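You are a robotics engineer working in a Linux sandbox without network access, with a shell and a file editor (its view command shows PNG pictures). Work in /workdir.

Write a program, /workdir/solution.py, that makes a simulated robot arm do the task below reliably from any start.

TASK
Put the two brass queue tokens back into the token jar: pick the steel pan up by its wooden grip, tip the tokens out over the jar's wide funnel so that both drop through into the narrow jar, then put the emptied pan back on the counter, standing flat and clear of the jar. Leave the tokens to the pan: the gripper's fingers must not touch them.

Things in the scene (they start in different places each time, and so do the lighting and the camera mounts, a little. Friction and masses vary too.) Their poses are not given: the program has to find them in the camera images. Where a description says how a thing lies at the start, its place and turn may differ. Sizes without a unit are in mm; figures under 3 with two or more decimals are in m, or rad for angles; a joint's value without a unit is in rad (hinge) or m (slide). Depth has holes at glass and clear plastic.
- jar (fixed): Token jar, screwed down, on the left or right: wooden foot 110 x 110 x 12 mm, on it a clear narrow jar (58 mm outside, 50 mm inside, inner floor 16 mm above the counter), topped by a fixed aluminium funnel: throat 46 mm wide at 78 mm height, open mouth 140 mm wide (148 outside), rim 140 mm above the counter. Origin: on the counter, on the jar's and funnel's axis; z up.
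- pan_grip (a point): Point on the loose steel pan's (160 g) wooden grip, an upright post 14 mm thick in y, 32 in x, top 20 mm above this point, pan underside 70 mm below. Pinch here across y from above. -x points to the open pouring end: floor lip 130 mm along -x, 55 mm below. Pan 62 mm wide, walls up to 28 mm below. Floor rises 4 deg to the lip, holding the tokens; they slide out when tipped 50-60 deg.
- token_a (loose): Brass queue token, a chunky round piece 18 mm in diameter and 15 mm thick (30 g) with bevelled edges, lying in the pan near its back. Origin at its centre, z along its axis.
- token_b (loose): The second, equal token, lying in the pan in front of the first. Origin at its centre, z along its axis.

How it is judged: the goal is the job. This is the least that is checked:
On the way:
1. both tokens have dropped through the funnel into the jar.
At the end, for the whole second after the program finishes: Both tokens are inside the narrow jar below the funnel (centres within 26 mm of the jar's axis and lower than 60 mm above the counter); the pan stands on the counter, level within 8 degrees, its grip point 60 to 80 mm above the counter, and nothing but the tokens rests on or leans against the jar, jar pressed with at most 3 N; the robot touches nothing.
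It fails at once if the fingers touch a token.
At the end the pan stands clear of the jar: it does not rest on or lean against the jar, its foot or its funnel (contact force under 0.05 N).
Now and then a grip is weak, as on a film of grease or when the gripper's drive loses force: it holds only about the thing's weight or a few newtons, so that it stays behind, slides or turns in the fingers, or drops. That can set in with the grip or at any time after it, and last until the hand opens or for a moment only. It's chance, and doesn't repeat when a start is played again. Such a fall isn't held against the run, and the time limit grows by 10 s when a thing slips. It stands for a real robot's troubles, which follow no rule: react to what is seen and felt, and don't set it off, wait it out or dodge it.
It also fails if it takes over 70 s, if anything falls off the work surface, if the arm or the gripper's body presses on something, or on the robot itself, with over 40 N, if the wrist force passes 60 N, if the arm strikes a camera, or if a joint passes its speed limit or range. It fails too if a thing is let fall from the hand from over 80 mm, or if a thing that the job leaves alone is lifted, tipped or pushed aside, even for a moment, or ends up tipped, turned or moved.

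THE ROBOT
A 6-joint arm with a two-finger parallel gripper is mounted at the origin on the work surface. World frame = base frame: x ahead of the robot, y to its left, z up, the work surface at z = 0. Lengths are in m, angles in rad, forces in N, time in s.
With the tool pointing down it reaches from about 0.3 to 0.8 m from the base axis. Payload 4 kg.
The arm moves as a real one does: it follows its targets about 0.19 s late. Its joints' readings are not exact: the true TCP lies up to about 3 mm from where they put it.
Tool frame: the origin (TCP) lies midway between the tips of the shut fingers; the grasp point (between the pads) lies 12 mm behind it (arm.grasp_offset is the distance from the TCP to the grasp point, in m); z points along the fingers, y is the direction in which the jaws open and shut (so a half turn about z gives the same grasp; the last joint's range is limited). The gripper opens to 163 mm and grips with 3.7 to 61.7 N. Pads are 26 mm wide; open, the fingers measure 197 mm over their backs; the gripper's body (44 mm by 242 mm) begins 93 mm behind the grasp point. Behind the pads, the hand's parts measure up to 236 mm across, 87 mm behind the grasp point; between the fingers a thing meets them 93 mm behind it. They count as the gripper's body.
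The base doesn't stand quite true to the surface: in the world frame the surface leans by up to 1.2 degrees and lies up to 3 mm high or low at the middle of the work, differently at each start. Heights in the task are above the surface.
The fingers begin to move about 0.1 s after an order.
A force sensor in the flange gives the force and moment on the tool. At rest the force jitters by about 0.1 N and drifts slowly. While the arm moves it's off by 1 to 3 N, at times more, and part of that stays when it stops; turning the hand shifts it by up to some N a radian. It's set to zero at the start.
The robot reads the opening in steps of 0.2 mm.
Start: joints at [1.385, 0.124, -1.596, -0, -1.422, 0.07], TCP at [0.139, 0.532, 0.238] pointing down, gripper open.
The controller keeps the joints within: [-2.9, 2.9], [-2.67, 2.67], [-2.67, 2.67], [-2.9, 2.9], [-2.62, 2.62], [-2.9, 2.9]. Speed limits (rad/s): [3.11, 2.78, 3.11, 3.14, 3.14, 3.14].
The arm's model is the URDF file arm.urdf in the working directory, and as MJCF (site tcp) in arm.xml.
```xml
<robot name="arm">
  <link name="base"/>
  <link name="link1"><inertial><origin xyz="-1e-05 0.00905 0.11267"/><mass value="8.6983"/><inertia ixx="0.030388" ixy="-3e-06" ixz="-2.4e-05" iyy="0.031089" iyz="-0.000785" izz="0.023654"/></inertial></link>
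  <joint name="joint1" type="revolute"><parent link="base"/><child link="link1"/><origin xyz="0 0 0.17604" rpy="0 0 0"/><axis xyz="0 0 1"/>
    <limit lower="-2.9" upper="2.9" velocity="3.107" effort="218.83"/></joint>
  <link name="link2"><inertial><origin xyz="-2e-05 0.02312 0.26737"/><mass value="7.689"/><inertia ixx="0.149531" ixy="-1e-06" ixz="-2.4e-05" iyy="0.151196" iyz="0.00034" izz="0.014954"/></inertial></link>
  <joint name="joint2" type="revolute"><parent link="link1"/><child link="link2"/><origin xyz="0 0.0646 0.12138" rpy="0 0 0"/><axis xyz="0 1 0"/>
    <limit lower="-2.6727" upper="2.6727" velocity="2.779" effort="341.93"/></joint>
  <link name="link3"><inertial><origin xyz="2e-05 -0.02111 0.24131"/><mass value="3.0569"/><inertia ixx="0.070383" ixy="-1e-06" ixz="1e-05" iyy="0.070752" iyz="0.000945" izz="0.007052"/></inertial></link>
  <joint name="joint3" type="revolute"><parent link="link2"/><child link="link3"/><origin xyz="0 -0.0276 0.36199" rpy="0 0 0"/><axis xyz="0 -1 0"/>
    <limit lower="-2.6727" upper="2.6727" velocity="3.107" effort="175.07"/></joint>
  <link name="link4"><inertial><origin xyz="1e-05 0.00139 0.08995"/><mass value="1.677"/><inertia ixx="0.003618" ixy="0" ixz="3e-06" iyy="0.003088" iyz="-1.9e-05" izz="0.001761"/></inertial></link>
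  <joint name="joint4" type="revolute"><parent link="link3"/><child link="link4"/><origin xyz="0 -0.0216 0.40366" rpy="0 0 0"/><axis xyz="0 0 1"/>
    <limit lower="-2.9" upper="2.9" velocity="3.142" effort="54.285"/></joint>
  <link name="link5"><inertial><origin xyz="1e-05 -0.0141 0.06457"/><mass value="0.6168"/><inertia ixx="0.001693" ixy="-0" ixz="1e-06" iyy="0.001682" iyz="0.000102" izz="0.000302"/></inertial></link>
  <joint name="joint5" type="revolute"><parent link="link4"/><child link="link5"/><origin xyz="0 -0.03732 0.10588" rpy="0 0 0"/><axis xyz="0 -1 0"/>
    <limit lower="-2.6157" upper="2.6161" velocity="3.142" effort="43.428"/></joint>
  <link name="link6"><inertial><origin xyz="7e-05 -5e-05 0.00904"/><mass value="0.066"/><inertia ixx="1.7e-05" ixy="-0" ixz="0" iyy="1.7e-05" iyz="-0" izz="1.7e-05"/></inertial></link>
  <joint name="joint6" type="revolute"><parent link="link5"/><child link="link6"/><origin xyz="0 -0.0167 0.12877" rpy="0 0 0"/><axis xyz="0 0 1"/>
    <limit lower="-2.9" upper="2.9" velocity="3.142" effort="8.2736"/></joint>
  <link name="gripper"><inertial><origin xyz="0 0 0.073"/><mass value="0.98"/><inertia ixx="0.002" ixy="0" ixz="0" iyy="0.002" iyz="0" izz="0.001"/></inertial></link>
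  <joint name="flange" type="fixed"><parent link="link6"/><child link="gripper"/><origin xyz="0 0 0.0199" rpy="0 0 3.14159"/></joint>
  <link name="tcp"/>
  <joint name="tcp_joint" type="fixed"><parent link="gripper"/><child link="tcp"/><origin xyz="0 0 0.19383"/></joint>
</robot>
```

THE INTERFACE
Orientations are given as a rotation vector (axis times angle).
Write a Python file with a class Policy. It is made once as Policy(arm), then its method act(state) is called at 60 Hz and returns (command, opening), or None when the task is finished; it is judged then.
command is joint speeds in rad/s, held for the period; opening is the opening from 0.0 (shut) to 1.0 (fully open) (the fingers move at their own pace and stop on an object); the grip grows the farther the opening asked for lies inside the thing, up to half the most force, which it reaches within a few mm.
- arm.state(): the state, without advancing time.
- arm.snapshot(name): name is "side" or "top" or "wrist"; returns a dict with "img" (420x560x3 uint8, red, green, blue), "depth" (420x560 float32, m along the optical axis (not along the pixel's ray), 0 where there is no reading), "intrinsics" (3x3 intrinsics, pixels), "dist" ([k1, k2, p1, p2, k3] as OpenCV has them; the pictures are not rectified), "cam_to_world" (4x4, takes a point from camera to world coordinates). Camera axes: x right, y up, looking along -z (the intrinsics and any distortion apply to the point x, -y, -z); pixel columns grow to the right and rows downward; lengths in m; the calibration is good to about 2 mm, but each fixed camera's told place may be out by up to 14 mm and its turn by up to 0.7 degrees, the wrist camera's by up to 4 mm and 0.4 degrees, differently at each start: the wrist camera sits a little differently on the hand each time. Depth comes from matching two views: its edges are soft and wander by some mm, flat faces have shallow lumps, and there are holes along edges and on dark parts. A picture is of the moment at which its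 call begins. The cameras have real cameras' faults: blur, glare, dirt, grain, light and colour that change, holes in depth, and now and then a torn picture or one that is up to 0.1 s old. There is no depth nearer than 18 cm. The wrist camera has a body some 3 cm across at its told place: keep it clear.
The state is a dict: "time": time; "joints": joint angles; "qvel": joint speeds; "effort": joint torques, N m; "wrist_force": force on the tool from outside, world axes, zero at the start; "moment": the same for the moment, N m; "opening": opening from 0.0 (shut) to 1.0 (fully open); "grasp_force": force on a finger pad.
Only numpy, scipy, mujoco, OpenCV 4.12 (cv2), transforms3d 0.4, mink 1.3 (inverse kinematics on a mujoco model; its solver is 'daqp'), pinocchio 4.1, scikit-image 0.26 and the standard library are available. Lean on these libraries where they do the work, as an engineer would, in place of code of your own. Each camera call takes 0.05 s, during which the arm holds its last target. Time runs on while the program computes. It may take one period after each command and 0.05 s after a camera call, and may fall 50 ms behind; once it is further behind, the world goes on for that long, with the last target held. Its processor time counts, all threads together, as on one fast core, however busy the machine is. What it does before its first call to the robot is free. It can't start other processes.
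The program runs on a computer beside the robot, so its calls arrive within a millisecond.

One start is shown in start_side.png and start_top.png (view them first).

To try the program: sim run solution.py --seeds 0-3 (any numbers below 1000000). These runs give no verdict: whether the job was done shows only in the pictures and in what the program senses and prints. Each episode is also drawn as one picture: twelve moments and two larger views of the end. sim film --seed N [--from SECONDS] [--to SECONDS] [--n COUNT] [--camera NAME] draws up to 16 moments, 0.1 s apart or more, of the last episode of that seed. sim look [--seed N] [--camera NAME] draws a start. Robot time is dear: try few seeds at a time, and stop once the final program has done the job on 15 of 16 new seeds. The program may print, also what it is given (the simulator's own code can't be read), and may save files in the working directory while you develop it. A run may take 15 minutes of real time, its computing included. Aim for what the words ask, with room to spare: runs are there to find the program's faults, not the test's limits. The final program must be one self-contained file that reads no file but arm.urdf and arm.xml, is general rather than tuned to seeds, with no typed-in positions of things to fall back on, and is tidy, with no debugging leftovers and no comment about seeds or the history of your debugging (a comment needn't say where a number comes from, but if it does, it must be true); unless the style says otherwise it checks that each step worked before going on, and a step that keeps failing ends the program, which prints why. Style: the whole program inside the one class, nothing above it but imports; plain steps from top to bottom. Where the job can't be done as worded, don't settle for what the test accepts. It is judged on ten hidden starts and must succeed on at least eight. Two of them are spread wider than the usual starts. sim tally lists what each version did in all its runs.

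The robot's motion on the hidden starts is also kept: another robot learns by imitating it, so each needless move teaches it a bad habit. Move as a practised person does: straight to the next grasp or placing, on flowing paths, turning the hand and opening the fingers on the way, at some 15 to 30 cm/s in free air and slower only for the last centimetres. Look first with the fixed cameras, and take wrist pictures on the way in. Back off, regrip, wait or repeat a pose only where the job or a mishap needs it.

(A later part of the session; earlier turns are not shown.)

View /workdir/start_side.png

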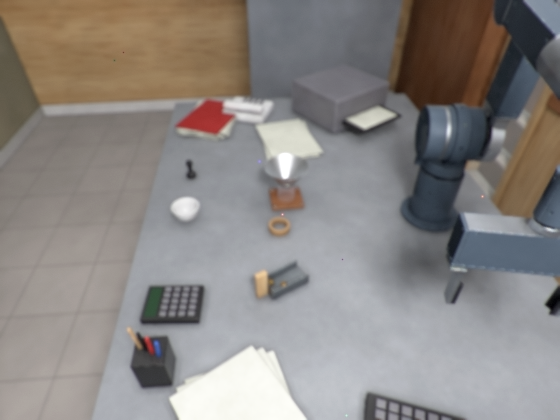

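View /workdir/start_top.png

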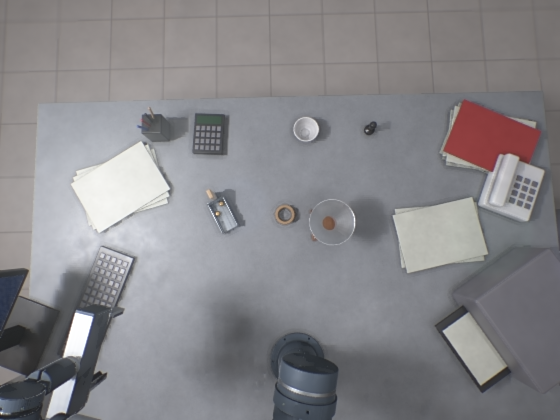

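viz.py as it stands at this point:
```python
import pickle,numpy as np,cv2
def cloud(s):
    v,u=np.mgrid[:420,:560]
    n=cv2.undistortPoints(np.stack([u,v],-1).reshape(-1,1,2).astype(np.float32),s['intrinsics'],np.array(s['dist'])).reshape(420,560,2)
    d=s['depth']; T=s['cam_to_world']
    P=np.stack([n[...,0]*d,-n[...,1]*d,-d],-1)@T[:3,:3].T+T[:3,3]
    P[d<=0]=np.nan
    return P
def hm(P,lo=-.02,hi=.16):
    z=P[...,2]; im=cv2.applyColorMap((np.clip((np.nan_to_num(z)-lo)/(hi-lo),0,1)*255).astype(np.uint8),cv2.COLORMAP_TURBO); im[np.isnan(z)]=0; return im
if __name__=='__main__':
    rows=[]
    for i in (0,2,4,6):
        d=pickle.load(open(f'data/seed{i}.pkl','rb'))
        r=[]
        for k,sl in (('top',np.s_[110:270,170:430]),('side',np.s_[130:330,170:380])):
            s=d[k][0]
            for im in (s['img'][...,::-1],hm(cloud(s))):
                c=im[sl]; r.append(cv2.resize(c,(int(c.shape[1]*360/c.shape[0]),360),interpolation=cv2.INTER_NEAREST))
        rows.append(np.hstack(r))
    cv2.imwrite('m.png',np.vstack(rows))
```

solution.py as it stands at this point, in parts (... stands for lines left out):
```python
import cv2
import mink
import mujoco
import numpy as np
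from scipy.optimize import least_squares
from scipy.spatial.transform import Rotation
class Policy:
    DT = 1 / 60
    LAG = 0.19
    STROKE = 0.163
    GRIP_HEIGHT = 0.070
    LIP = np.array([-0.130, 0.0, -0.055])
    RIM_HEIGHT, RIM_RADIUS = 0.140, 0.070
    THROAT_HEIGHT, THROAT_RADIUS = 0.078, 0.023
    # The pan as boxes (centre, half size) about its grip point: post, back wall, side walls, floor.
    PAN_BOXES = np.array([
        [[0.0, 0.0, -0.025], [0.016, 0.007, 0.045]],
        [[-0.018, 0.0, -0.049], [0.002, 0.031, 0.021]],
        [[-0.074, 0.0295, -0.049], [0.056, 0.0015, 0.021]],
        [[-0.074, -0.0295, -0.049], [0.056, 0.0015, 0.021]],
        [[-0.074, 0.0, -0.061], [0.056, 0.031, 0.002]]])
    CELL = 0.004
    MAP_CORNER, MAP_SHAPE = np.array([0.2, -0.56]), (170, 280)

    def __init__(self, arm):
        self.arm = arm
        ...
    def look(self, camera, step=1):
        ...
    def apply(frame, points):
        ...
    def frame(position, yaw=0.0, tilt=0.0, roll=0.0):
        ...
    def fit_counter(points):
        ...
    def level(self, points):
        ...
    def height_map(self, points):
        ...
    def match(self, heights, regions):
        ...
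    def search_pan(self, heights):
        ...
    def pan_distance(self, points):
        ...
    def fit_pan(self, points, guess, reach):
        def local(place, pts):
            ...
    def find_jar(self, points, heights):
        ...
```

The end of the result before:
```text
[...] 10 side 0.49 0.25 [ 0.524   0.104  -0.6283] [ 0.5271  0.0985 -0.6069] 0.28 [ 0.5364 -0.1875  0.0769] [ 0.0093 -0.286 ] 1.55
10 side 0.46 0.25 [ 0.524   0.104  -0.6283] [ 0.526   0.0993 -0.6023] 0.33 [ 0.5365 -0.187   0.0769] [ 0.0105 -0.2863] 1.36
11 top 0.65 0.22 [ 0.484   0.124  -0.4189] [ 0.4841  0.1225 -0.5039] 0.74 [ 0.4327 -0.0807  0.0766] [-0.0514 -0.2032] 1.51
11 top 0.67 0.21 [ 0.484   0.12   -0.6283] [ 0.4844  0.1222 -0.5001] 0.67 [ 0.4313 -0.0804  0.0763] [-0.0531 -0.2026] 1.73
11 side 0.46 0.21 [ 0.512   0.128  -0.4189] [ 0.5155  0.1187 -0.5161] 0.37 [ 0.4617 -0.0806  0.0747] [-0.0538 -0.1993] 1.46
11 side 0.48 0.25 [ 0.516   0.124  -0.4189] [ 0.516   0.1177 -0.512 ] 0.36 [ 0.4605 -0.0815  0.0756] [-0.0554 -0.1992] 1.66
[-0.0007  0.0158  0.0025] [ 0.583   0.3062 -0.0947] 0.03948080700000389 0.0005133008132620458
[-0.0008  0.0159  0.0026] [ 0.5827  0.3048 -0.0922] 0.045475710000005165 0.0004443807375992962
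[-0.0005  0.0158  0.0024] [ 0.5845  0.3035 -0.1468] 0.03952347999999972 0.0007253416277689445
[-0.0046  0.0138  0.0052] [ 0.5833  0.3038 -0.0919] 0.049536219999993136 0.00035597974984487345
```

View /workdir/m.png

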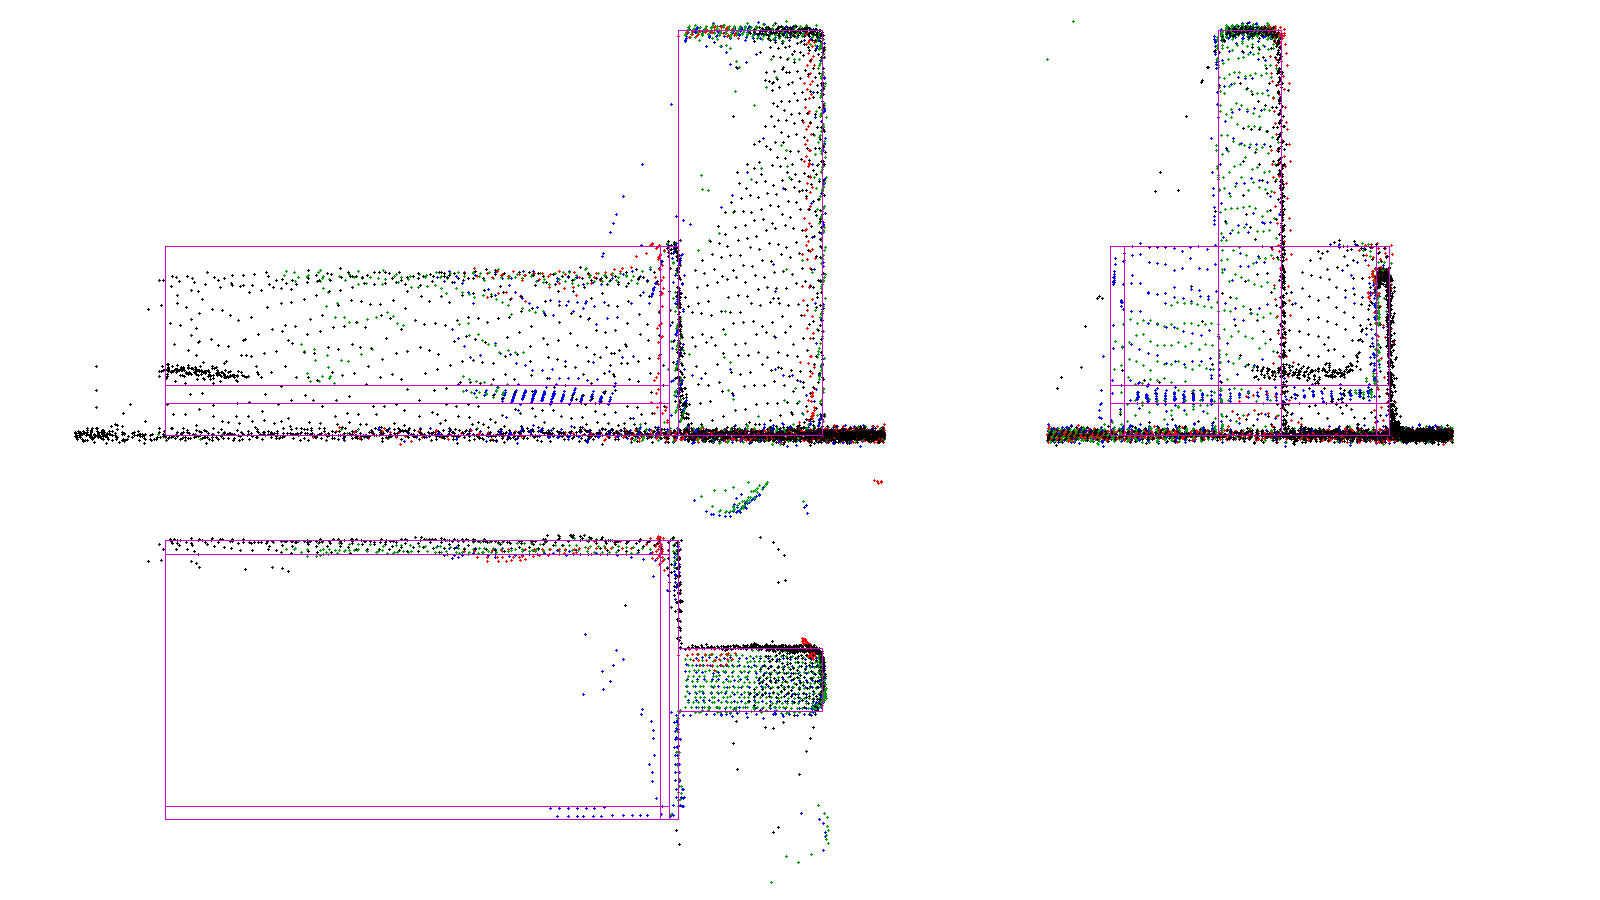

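```bash
cd /workdir; cp solution.py percep.py; python - <<'E'
s=open('percep.py').read()
s=s.replace("[[-0.018, 0.0, -0.049], [0.002, 0.031, 0.021]]","[[-0.0175, 0.0, -0.049], [0.0015, 0.031, 0.021]]").replace("0.0295, -0.049], [0.056, 0.0015, 0.021]","0.0295, -0.052], [0.056, 0.0015, 0.018]")
open('percep.py','w').write(s)
E
cat > proto2.py <<'E'
import sys; sys.path.insert(0,'/workdir')
import numpy as np, pickle, mujoco, mink, uuid
import percep
class Policy(percep.Policy):
    def __init__(s, arm):
        super().__init__(arm); s.m=mujoco.MjModel.from_xml_path('arm.xml'); s.c=mink.Configuration(s.m)
        s.task=mink.FrameTask('tcp','site',1,1); s.log=[]; s.pics=[]
        s.c.update(arm.state()['joints']); s.g=s.run(); s.op=1.
        T=s.c.get_transform_frame_to_world('tcp','site').as_matrix()
        s.goal=np.r_[T[:3,3]+[0,0,arm.grasp_offset],np.arctan2(T[1,0],T[0,0]),0]; s.moves=[]; s.t=0
    def act(s,st):
        s.st=st
        if next(s.g,True):
            n=uuid.uuid4().hex[:4]; print(n); pickle.dump((s.log,s.pics),open(f'data/p{n}.pkl','wb')); return None
        s.t+=1/60; p=s.goal.copy()
        for t0,T,d in s.moves:
            u=min((s.t-t0)/T,1); p-=d*(1-3*u*u+2*u**3)
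        M=s.frame(p[:3],p[3])@s.frame(s.LIP,0,p[4])@s.frame(-s.LIP-[0,0,s.arm.grasp_offset],roll=np.pi)
        s.task.set_target(mink.SE3.from_matrix(M)); v=mink.solve_ik(s.c,[s.task],1/60,'daqp',1e-6); s.c.integrate_inplace(v,1/60)
        s.log.append((st,s.c.q.copy(),p))
        return v,s.op
    def wait(s,T):
        for _ in range(int(T*60)): yield
    def go(s,p,T,part=1):
        p=np.array(p); s.moves.append((s.t,T,p-s.goal)); s.goal=p
        yield from s.wait(T*part)
    def pic(s,name,cams=('wrist',)):
        s.pics.append((name,s.arm.state(),{c:s.arm.snapshot(c) for c in cams}))
    def see(s,g,r):
        pts,shot=s.look('wrist',2); s.pics.append(('see',s.st,{'wrist':shot})); pts,s.pl=s.level(pts); f=s.fit_pan(pts,g,r); print(f,s.pl); return f
    def run(s):
        pts,pl=s.level(s.look('top')[0]);H=s.height_map(pts);sc,g=s.search_pan(H);g=s.fit_pan(pts,g,.015);jar=s.find_jar(pts,H)[1][:2]; rel=jar-g[:2]; print(g)
        s.op=.4; s.pl=pl
        at=lambda g,dx,z:np.r_[g[:2]+dx*np.array([np.cos(g[2]),np.sin(g[2])]),z+s.pl@[*g[:2],1],g[2],0]
        v=at(g,-.06,.21); yield from s.go(v,max(1.2,np.linalg.norm((v-s.goal)[:3])/.21),.85)
        yield from s.go(at(g,0,.125),.9,.45)
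        g=s.see(g,.035)
        yield from s.go(at(g,0,.125),.45,.6)
        yield from s.go(at(g,0,.07),.9,.4)
        g=s.see(g,.012)
        yield from s.go(at(g,0,.07),.5,1)
        s.op=0; yield from s.wait(.55); s.pic('shut')
        jar=g[:2]+rel; az=np.arctan2(jar[1],jar[0]); yaw=az+np.sign(np.arctan2(g[1],g[0])-az)*1.0
        J=np.r_[jar,yaw]
        yield from s.go(at(g,0,.24),1.2,.45); s.pic('lift')
        v=at(J,.16,.24); yield from s.go(v,max(1.2,np.linalg.norm((v-s.goal)[:3])/.2),.7); s.pic('carry')
        v=at(J,.16,.205); v[4]=.7; yield from s.go(v,1.3,.8); s.pic('t40',('wrist','side','top'))
        v=v.copy(); v[4]=1.3; yield from s.go(v,2.2); yield from s.wait(.5); s.pic('t75',('wrist','side','top'))
        yield from s.go(at(J,.16,.24),1.4,.6)
        v=at(g,0,.24); yield from s.go(v,max(1.2,np.linalg.norm((v-s.goal)[:3])/.2),.6); s.pic('back')
        yield from s.go(at(g,0,.071),1.4); yield from s.wait(.3); s.pic('down')
        s.op=.4; yield from s.wait(.35)
        yield from s.go(at(g,-.03,.2),1); yield from s.wait(.2); s.pic('end',('wrist','side','top'))
E
sim run proto2.py --seeds 0-3
```

```text
seed 0: ran (17.81 s, 0.97 s of it while the program computed)
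  peaks (forces smoothed over 0.04 s; joint_speed as a share of its limit): {'wrist_N': 3.69, 'joint_speed': 0.52}
  printed:
    [ 0.59525198  0.3121328  -0.07248986]
    [ 0.58231822  0.30546833 -0.08657091] [-0.00087925  0.01577583  0.00265237]
    [ 0.58266381  0.30542547 -0.08881297] [-0.00069386  0.01587658  0.00256189]
    70fe
seed 1: ran (18.02 s, 0.5 s of it while the program computed)
  peaks (forces smoothed over 0.04 s; joint_speed as a share of its limit): {'wrist_N': 5.93, 'joint_speed': 0.54}
  printed:
    [ 0.56130515 -0.10215666  0.37769486]
    [ 0.56633428 -0.12258755  0.3477776 ] [-0.02005414 -0.00157068  0.0108229 ]
    [ 0.56672251 -0.12125803  0.35607663] [-0.01994464 -0.00142021  0.01097092]
    052f
seed 2: ran (17.08 s, 0.92 s of it while the program computed)
  peaks (forces smoothed over 0.04 s; joint_speed as a share of its limit): {'wrist_N': 3.48, 'joint_speed': 0.62}
  printed:
    [ 0.57770613  0.17117663 -0.45904167]
    [ 0.56290216  0.16441955 -0.45478815] [ 0.00323134  0.00962653 -0.00378268]
    [ 0.56326645  0.16476712 -0.4783792 ] [ 0.0027075   0.00969918 -0.00340432]
    a9e2
seed 3: ran (18.51 s, 0.47 s of it while the program computed)
  peaks (forces smoothed over 0.04 s; joint_speed as a share of its limit): {'wrist_N': 5.38, 'joint_speed': 0.53}
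  printed:
    [ 0.54415758 -0.26662393  0.200627  ]
    [ 0.54173732 -0.26186436  0.16053478] [ 0.01583658  0.00657016 -0.00844931]
    [ 0.54205708 -0.26141254  0.16343586] [ 0.01602347  0.0067111  -0.00839833]
    467b
seed 0 drawn, picture: /workdir/pics/film_25_0.png
seed 1 drawn, picture: /workdir/pics/film_25_1.png
seed 2 drawn, picture: /workdir/pics/film_25_2.png
seed 3 drawn, picture: /workdir/pics/film_25_3.png
4 run
```

View /workdir/pics/film_25_0.png

```bash
cd /workdir; cat > v3.py <<'E'
from viz import *
import sys
log,pics=pickle.load(open(f'data/p{sys.argv[1]}.pkl','rb'))
ims=[]
for n,st,d in pics:
    for c,s in d.items():
        im=s['img'][...,::-1].copy(); cv2.putText(im,f"{n} {st['time']:.1f}",(5,25),0,.8,(0,0,255),2); ims.append(im)
        if c=='wrist' and n in('see','shut','carry','t40'):
            dd=cv2.applyColorMap((np.clip((s['depth']-.17)/.3,0,1)*255).astype(np.uint8),cv2.COLORMAP_TURBO); dd[s['depth']==0]=0; ims.append(dd)
while len(ims)%4: ims.append(ims[0]*0)
cv2.imwrite('m.png',np.vstack([np.hstack(ims[i:i+4]) for i in range(0,len(ims),4)]))
E
python v3.py 70fe
```

View /workdir/m.png

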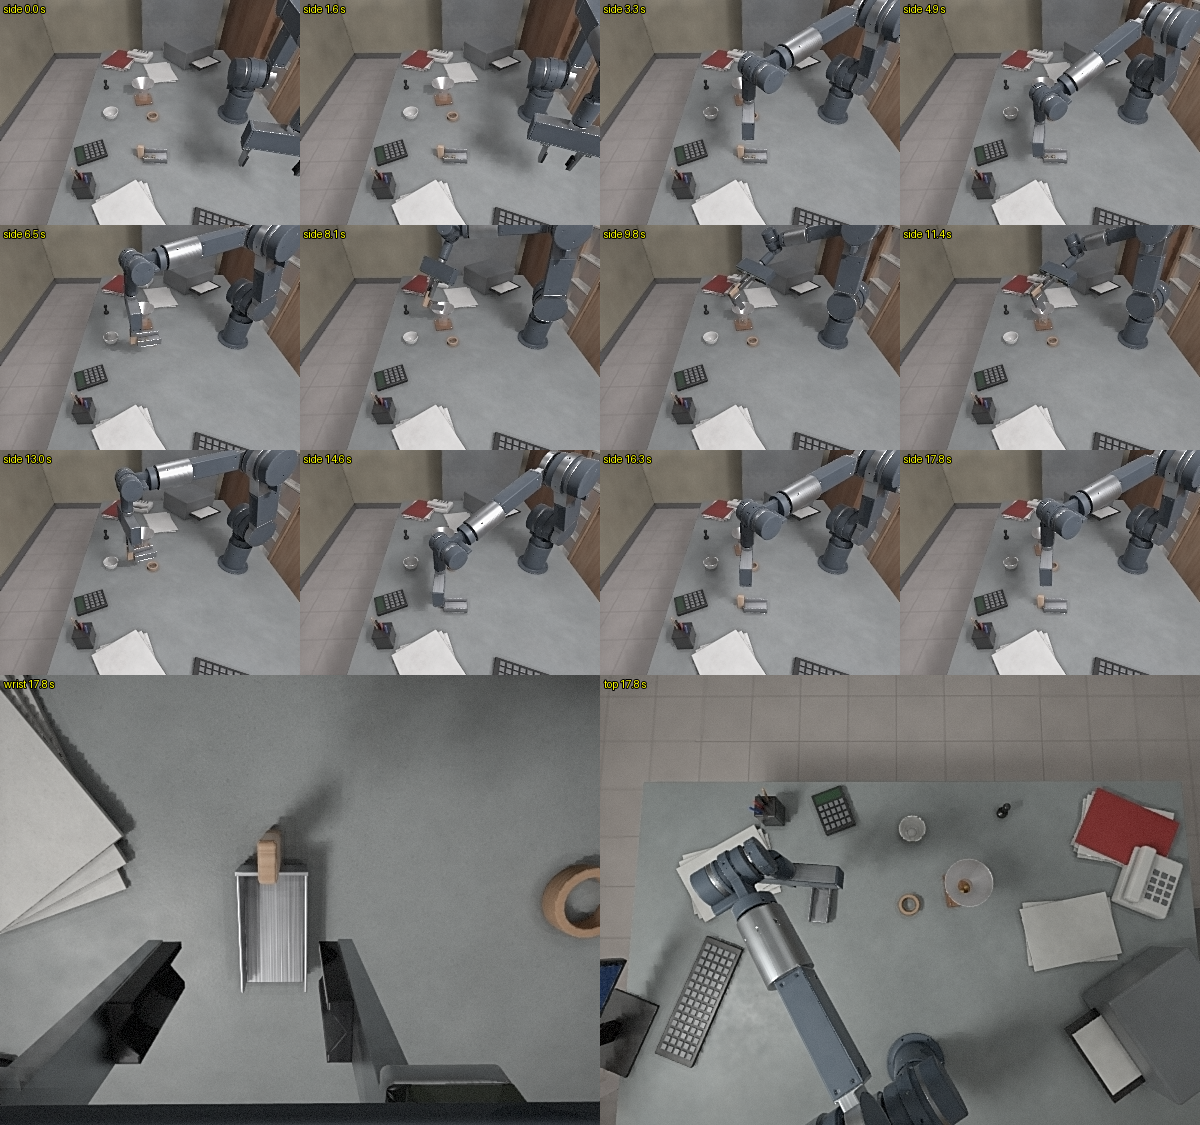

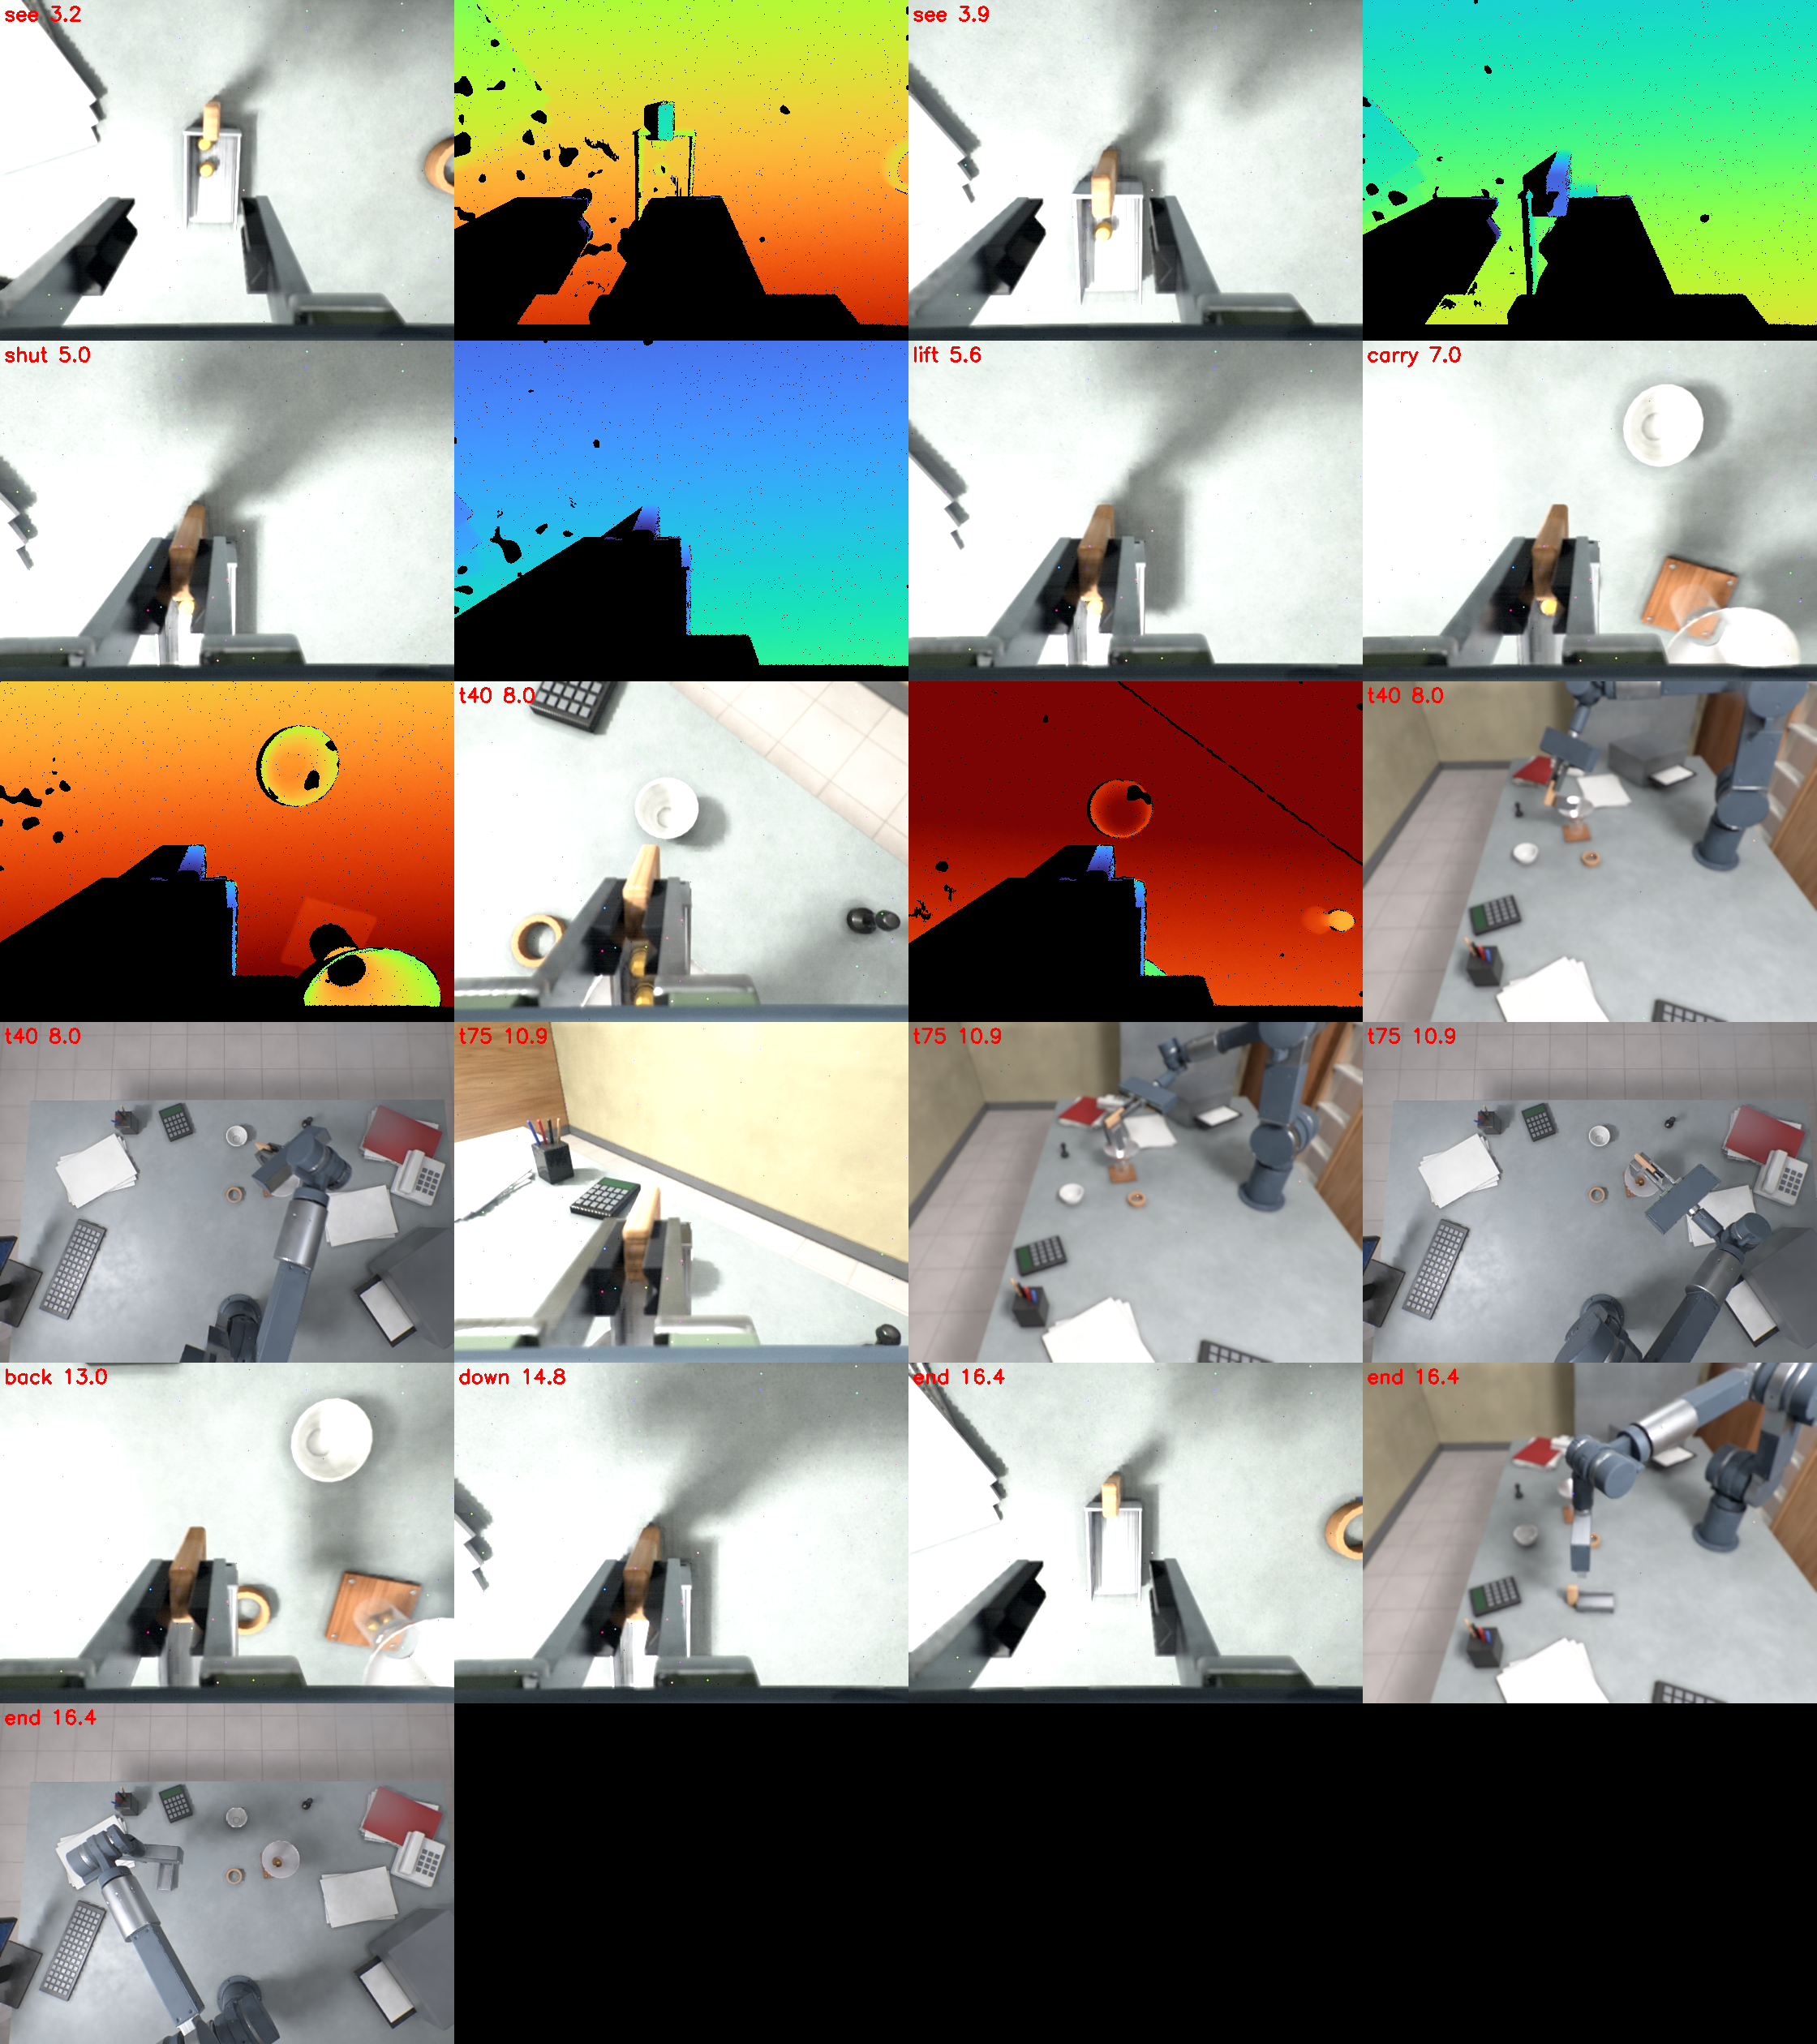

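```bash
cd /workdir; sim film --seed 0 --from 7.2 --to 10.2 --n 16 --camera wrist; cat > plot.py <<'E'
import pickle,sys,numpy as np,cv2
ims=[]
for n in sys.argv[1:]:
    log=pickle.load(open(f'data/p{n}.pkl','rb'))[0]
    t=np.array([l[0]['time'] for l in log]);im=np.full((440,1800,3),255,np.uint8);k=1800/t[-1]
    def pl(y,o,s,c): cv2.polylines(im,[np.c_[t*k,o-np.array(y)*s].astype(np.int32)],False,c)
    C=[(0,0,255),(0,150,0),(255,0,0)]
    for x in range(int(t[-1])+1): cv2.line(im,(int(x*k),0),(int(x*k),440),(220,220,220));cv2.putText(im,str(x),(int(x*k),435),0,.5,0)
    for i in range(3):
        pl([l[0]['wrist_force'][i] for l in log],100,8,C[i]);pl([l[0]['moment'][i] for l in log],260,200,C[i])
    pl([l[0]['grasp_force'] for l in log],420,2,(0,0,0));pl([l[0]['opening']*163 for l in log],420,2,(200,0,200));pl([l[2][4] for l in log],420,60,(0,150,150));pl([l[2][2] for l in log],420,300,(200,150,0))
    cv2.putText(im,n,(5,20),0,.7,0);ims.append(im)
cv2.imwrite('m.png',np.vstack(ims))
E
python plot.py 70fe 052f a9e2 467b
python -c "
import cv2,numpy as np
cv2.imwrite('m2.png',np.vstack([cv2.imread(f'pics/film_25_{i}.png')[675:] for i in (1,2,3)]))"; ls -t pics | head -1
```

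View /workdir/m.png

View /workdir/m2.png

```text
picture: /workdir/pics/part_0_0.png
part_0_0.png
```

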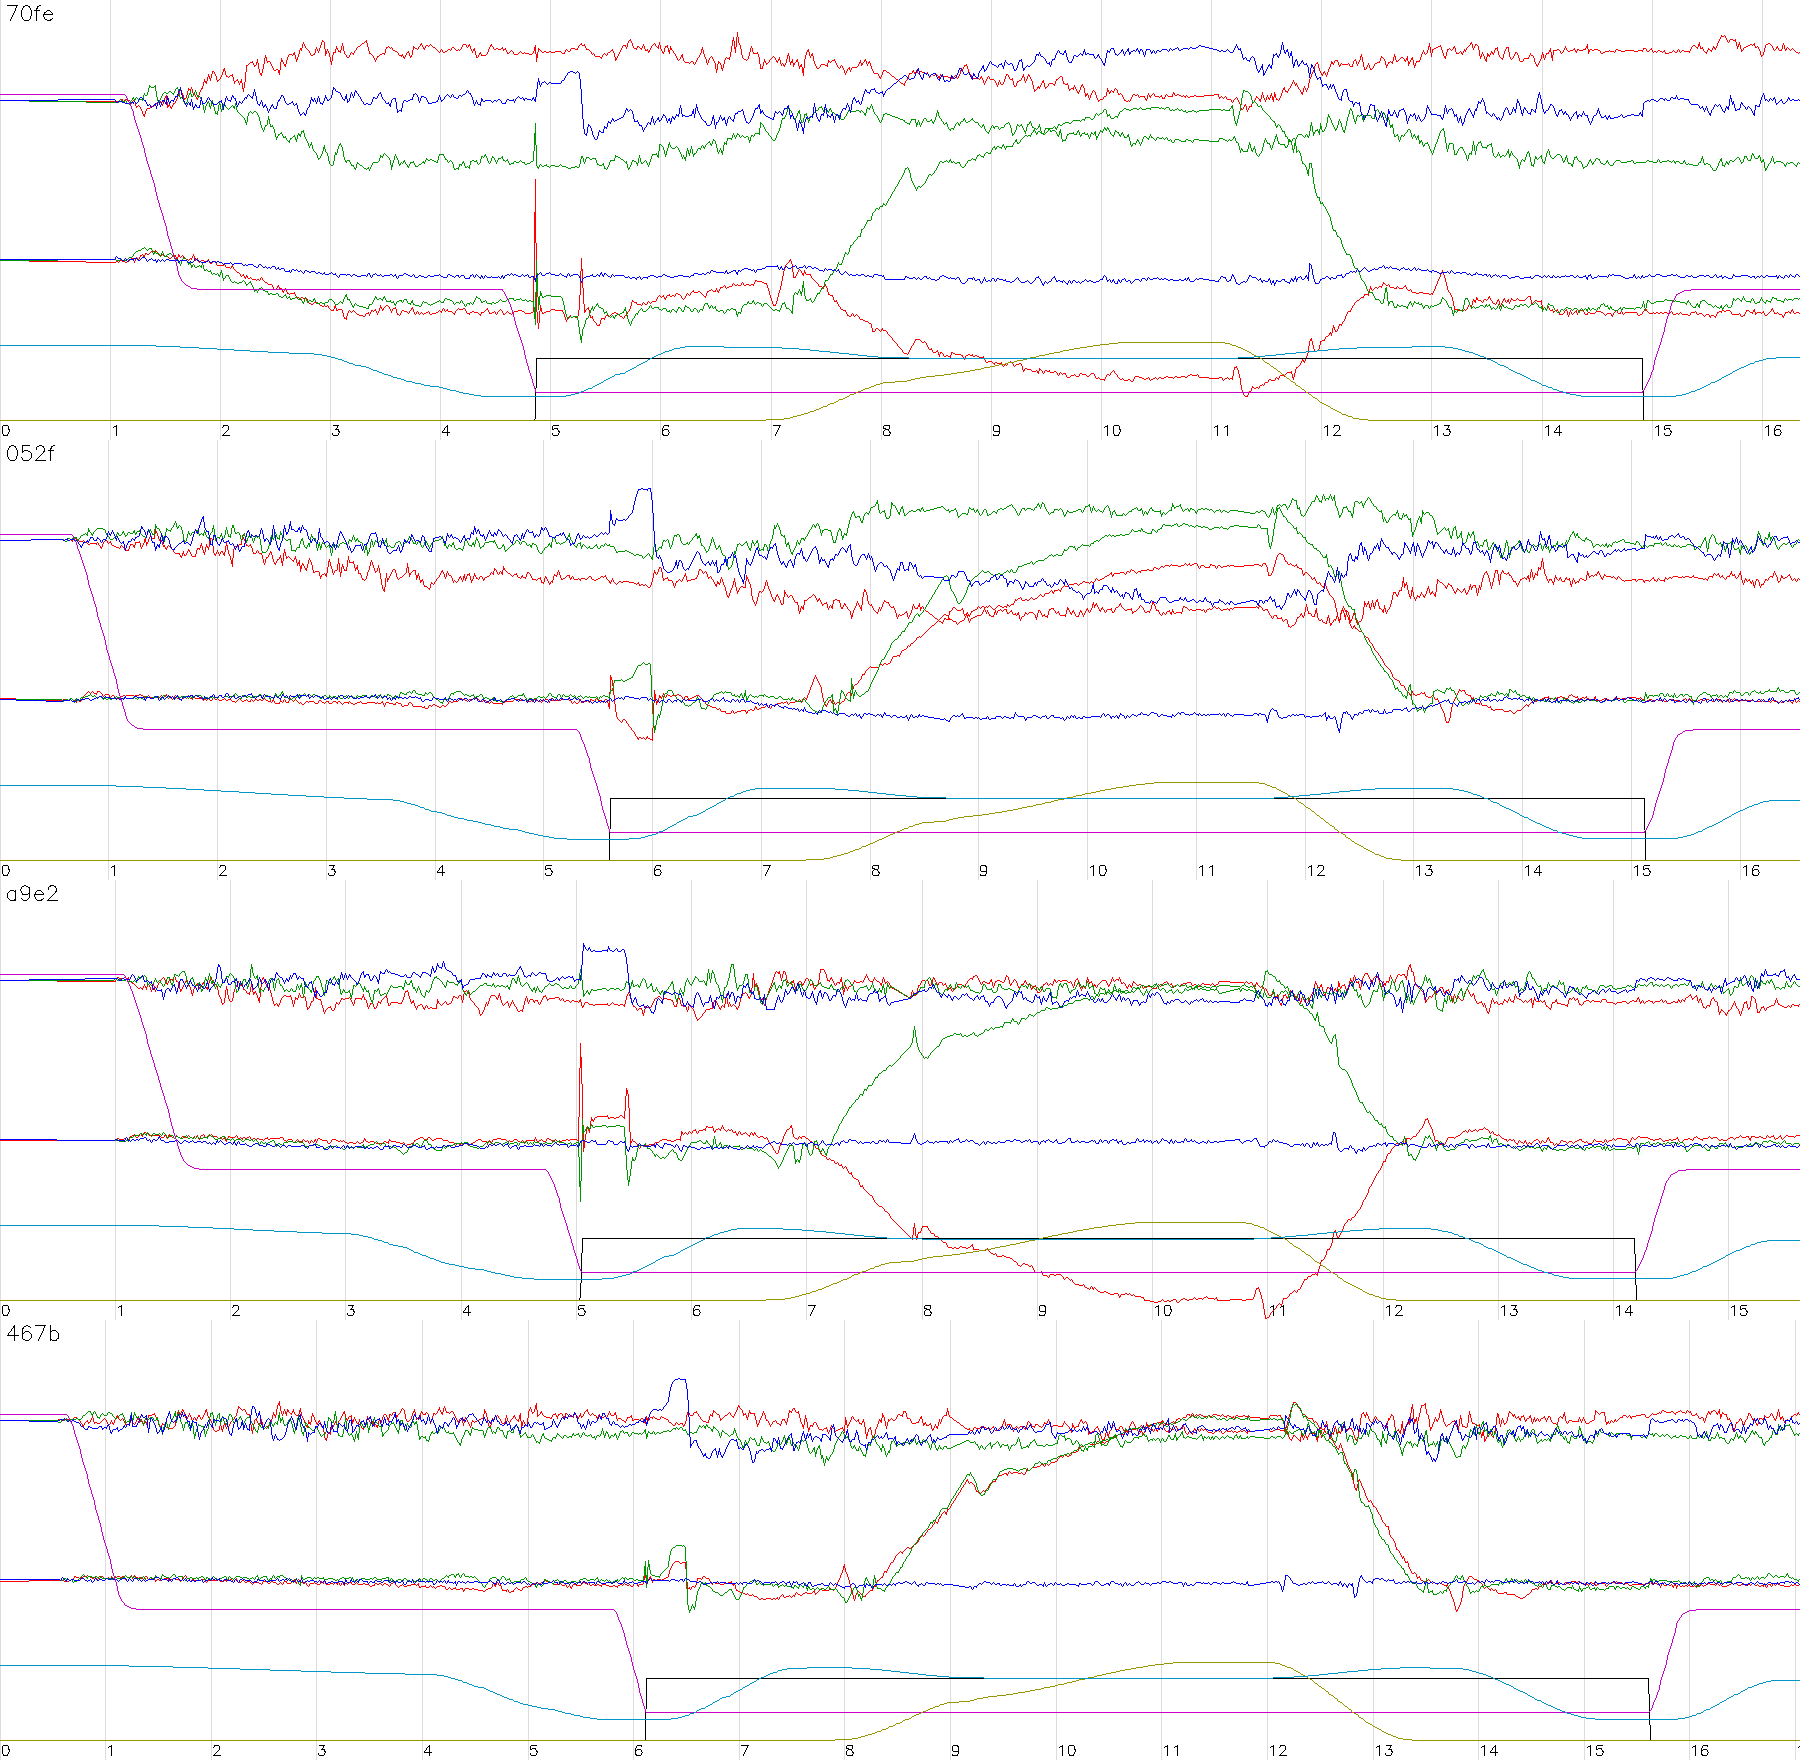

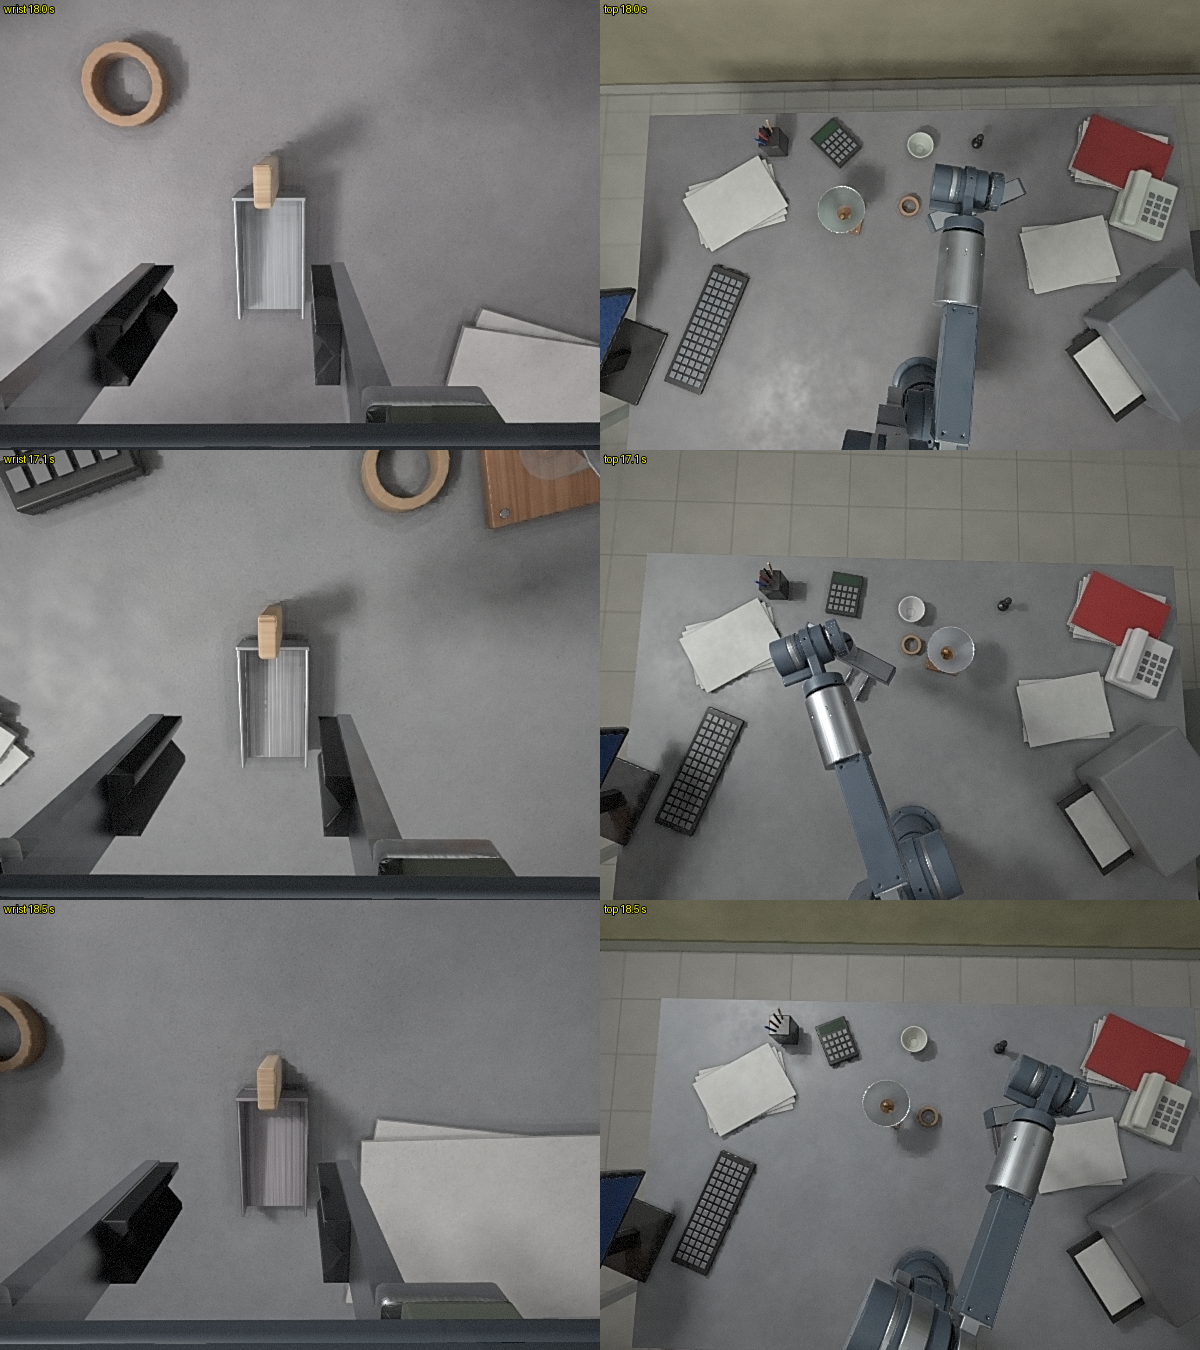

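View /workdir/pics/part_0_0.png

```bash
cd /workdir; sim film --seed 1 --from 8.0 --to 9.5 --n 16 --camera side; python - <<'E'
from viz import *
rows=[]
for n in '70fe 052f a9e2 467b'.split():
    log,pics=pickle.load(open(f'data/p{n}.pkl','rb'))
    r=[d['wrist']['img'][170:420,170:330,::-1] for k,st,d in pics]
    rows.append(np.hstack(r)); print([(k,round(st['opening']*163,1)) for k,st,d in pics])
cv2.imwrite('m.png',np.vstack(rows))
E
```

View /workdir/m.png

View /workdir/pics/part_1_0.png

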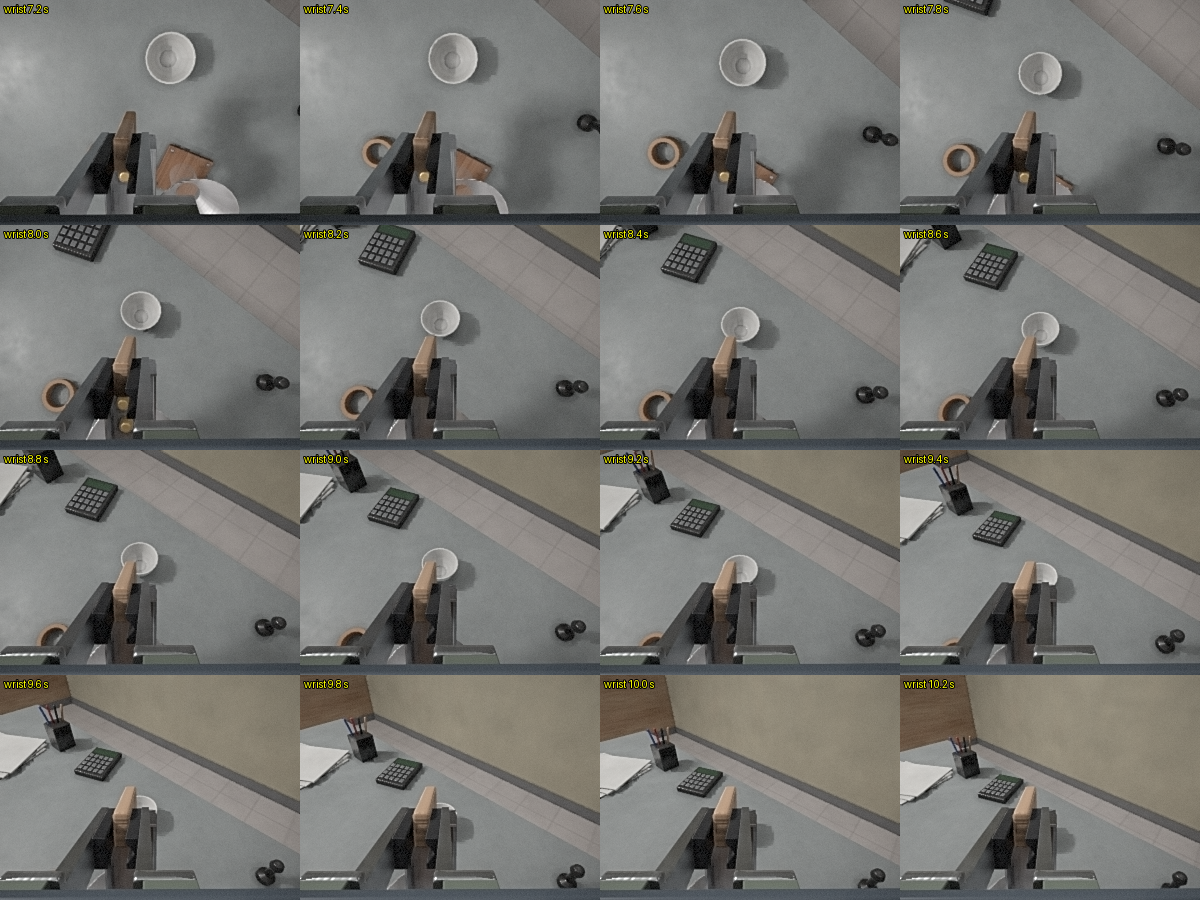

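```text
picture: /workdir/pics/part_1_1.png
[('see', 65.2), ('see', 65.2), ('shut', 13.9), ('lift', 13.9), ('carry', 13.9), ('t40', 13.9), ('t75', 13.9), ('back', 13.9), ('down', 13.9), ('end', 65.2)]
[('see', 65.2), ('see', 65.2), ('shut', 13.9), ('lift', 13.9), ('carry', 13.9), ('t40', 13.9), ('t75', 13.9), ('back', 13.9), ('down', 13.9), ('end', 65.2)]
[('see', 65.2), ('see', 65.2), ('shut', 13.9), ('lift', 13.9), ('carry', 13.9), ('t40', 13.9), ('t75', 13.9), ('back', 13.9), ('down', 13.9), ('end', 65.2)]
[('see', 65.2), ('see', 65.2), ('shut', 13.9), ('lift', 13.9), ('carry', 13.9), ('t40', 13.9), ('t75', 13.9), ('back', 13.9), ('down', 13.9), ('end', 65.2)]
```

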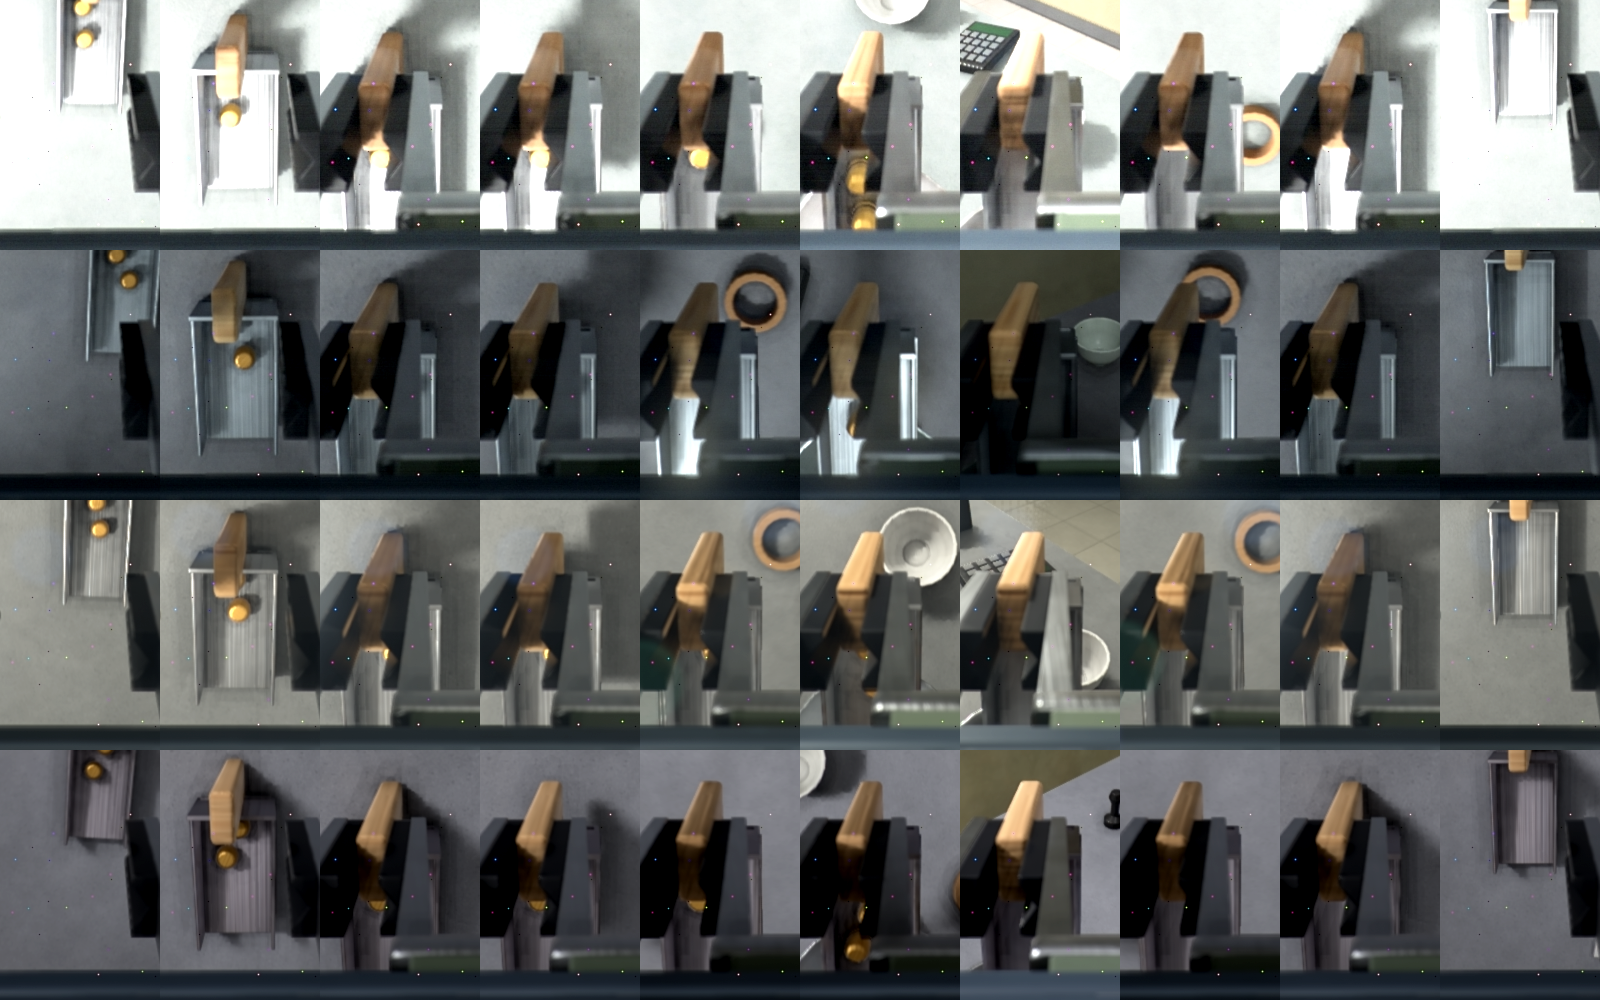

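```text
The path /workdir/pics/part_1_0.png does not exist. Please provide a valid path.
```

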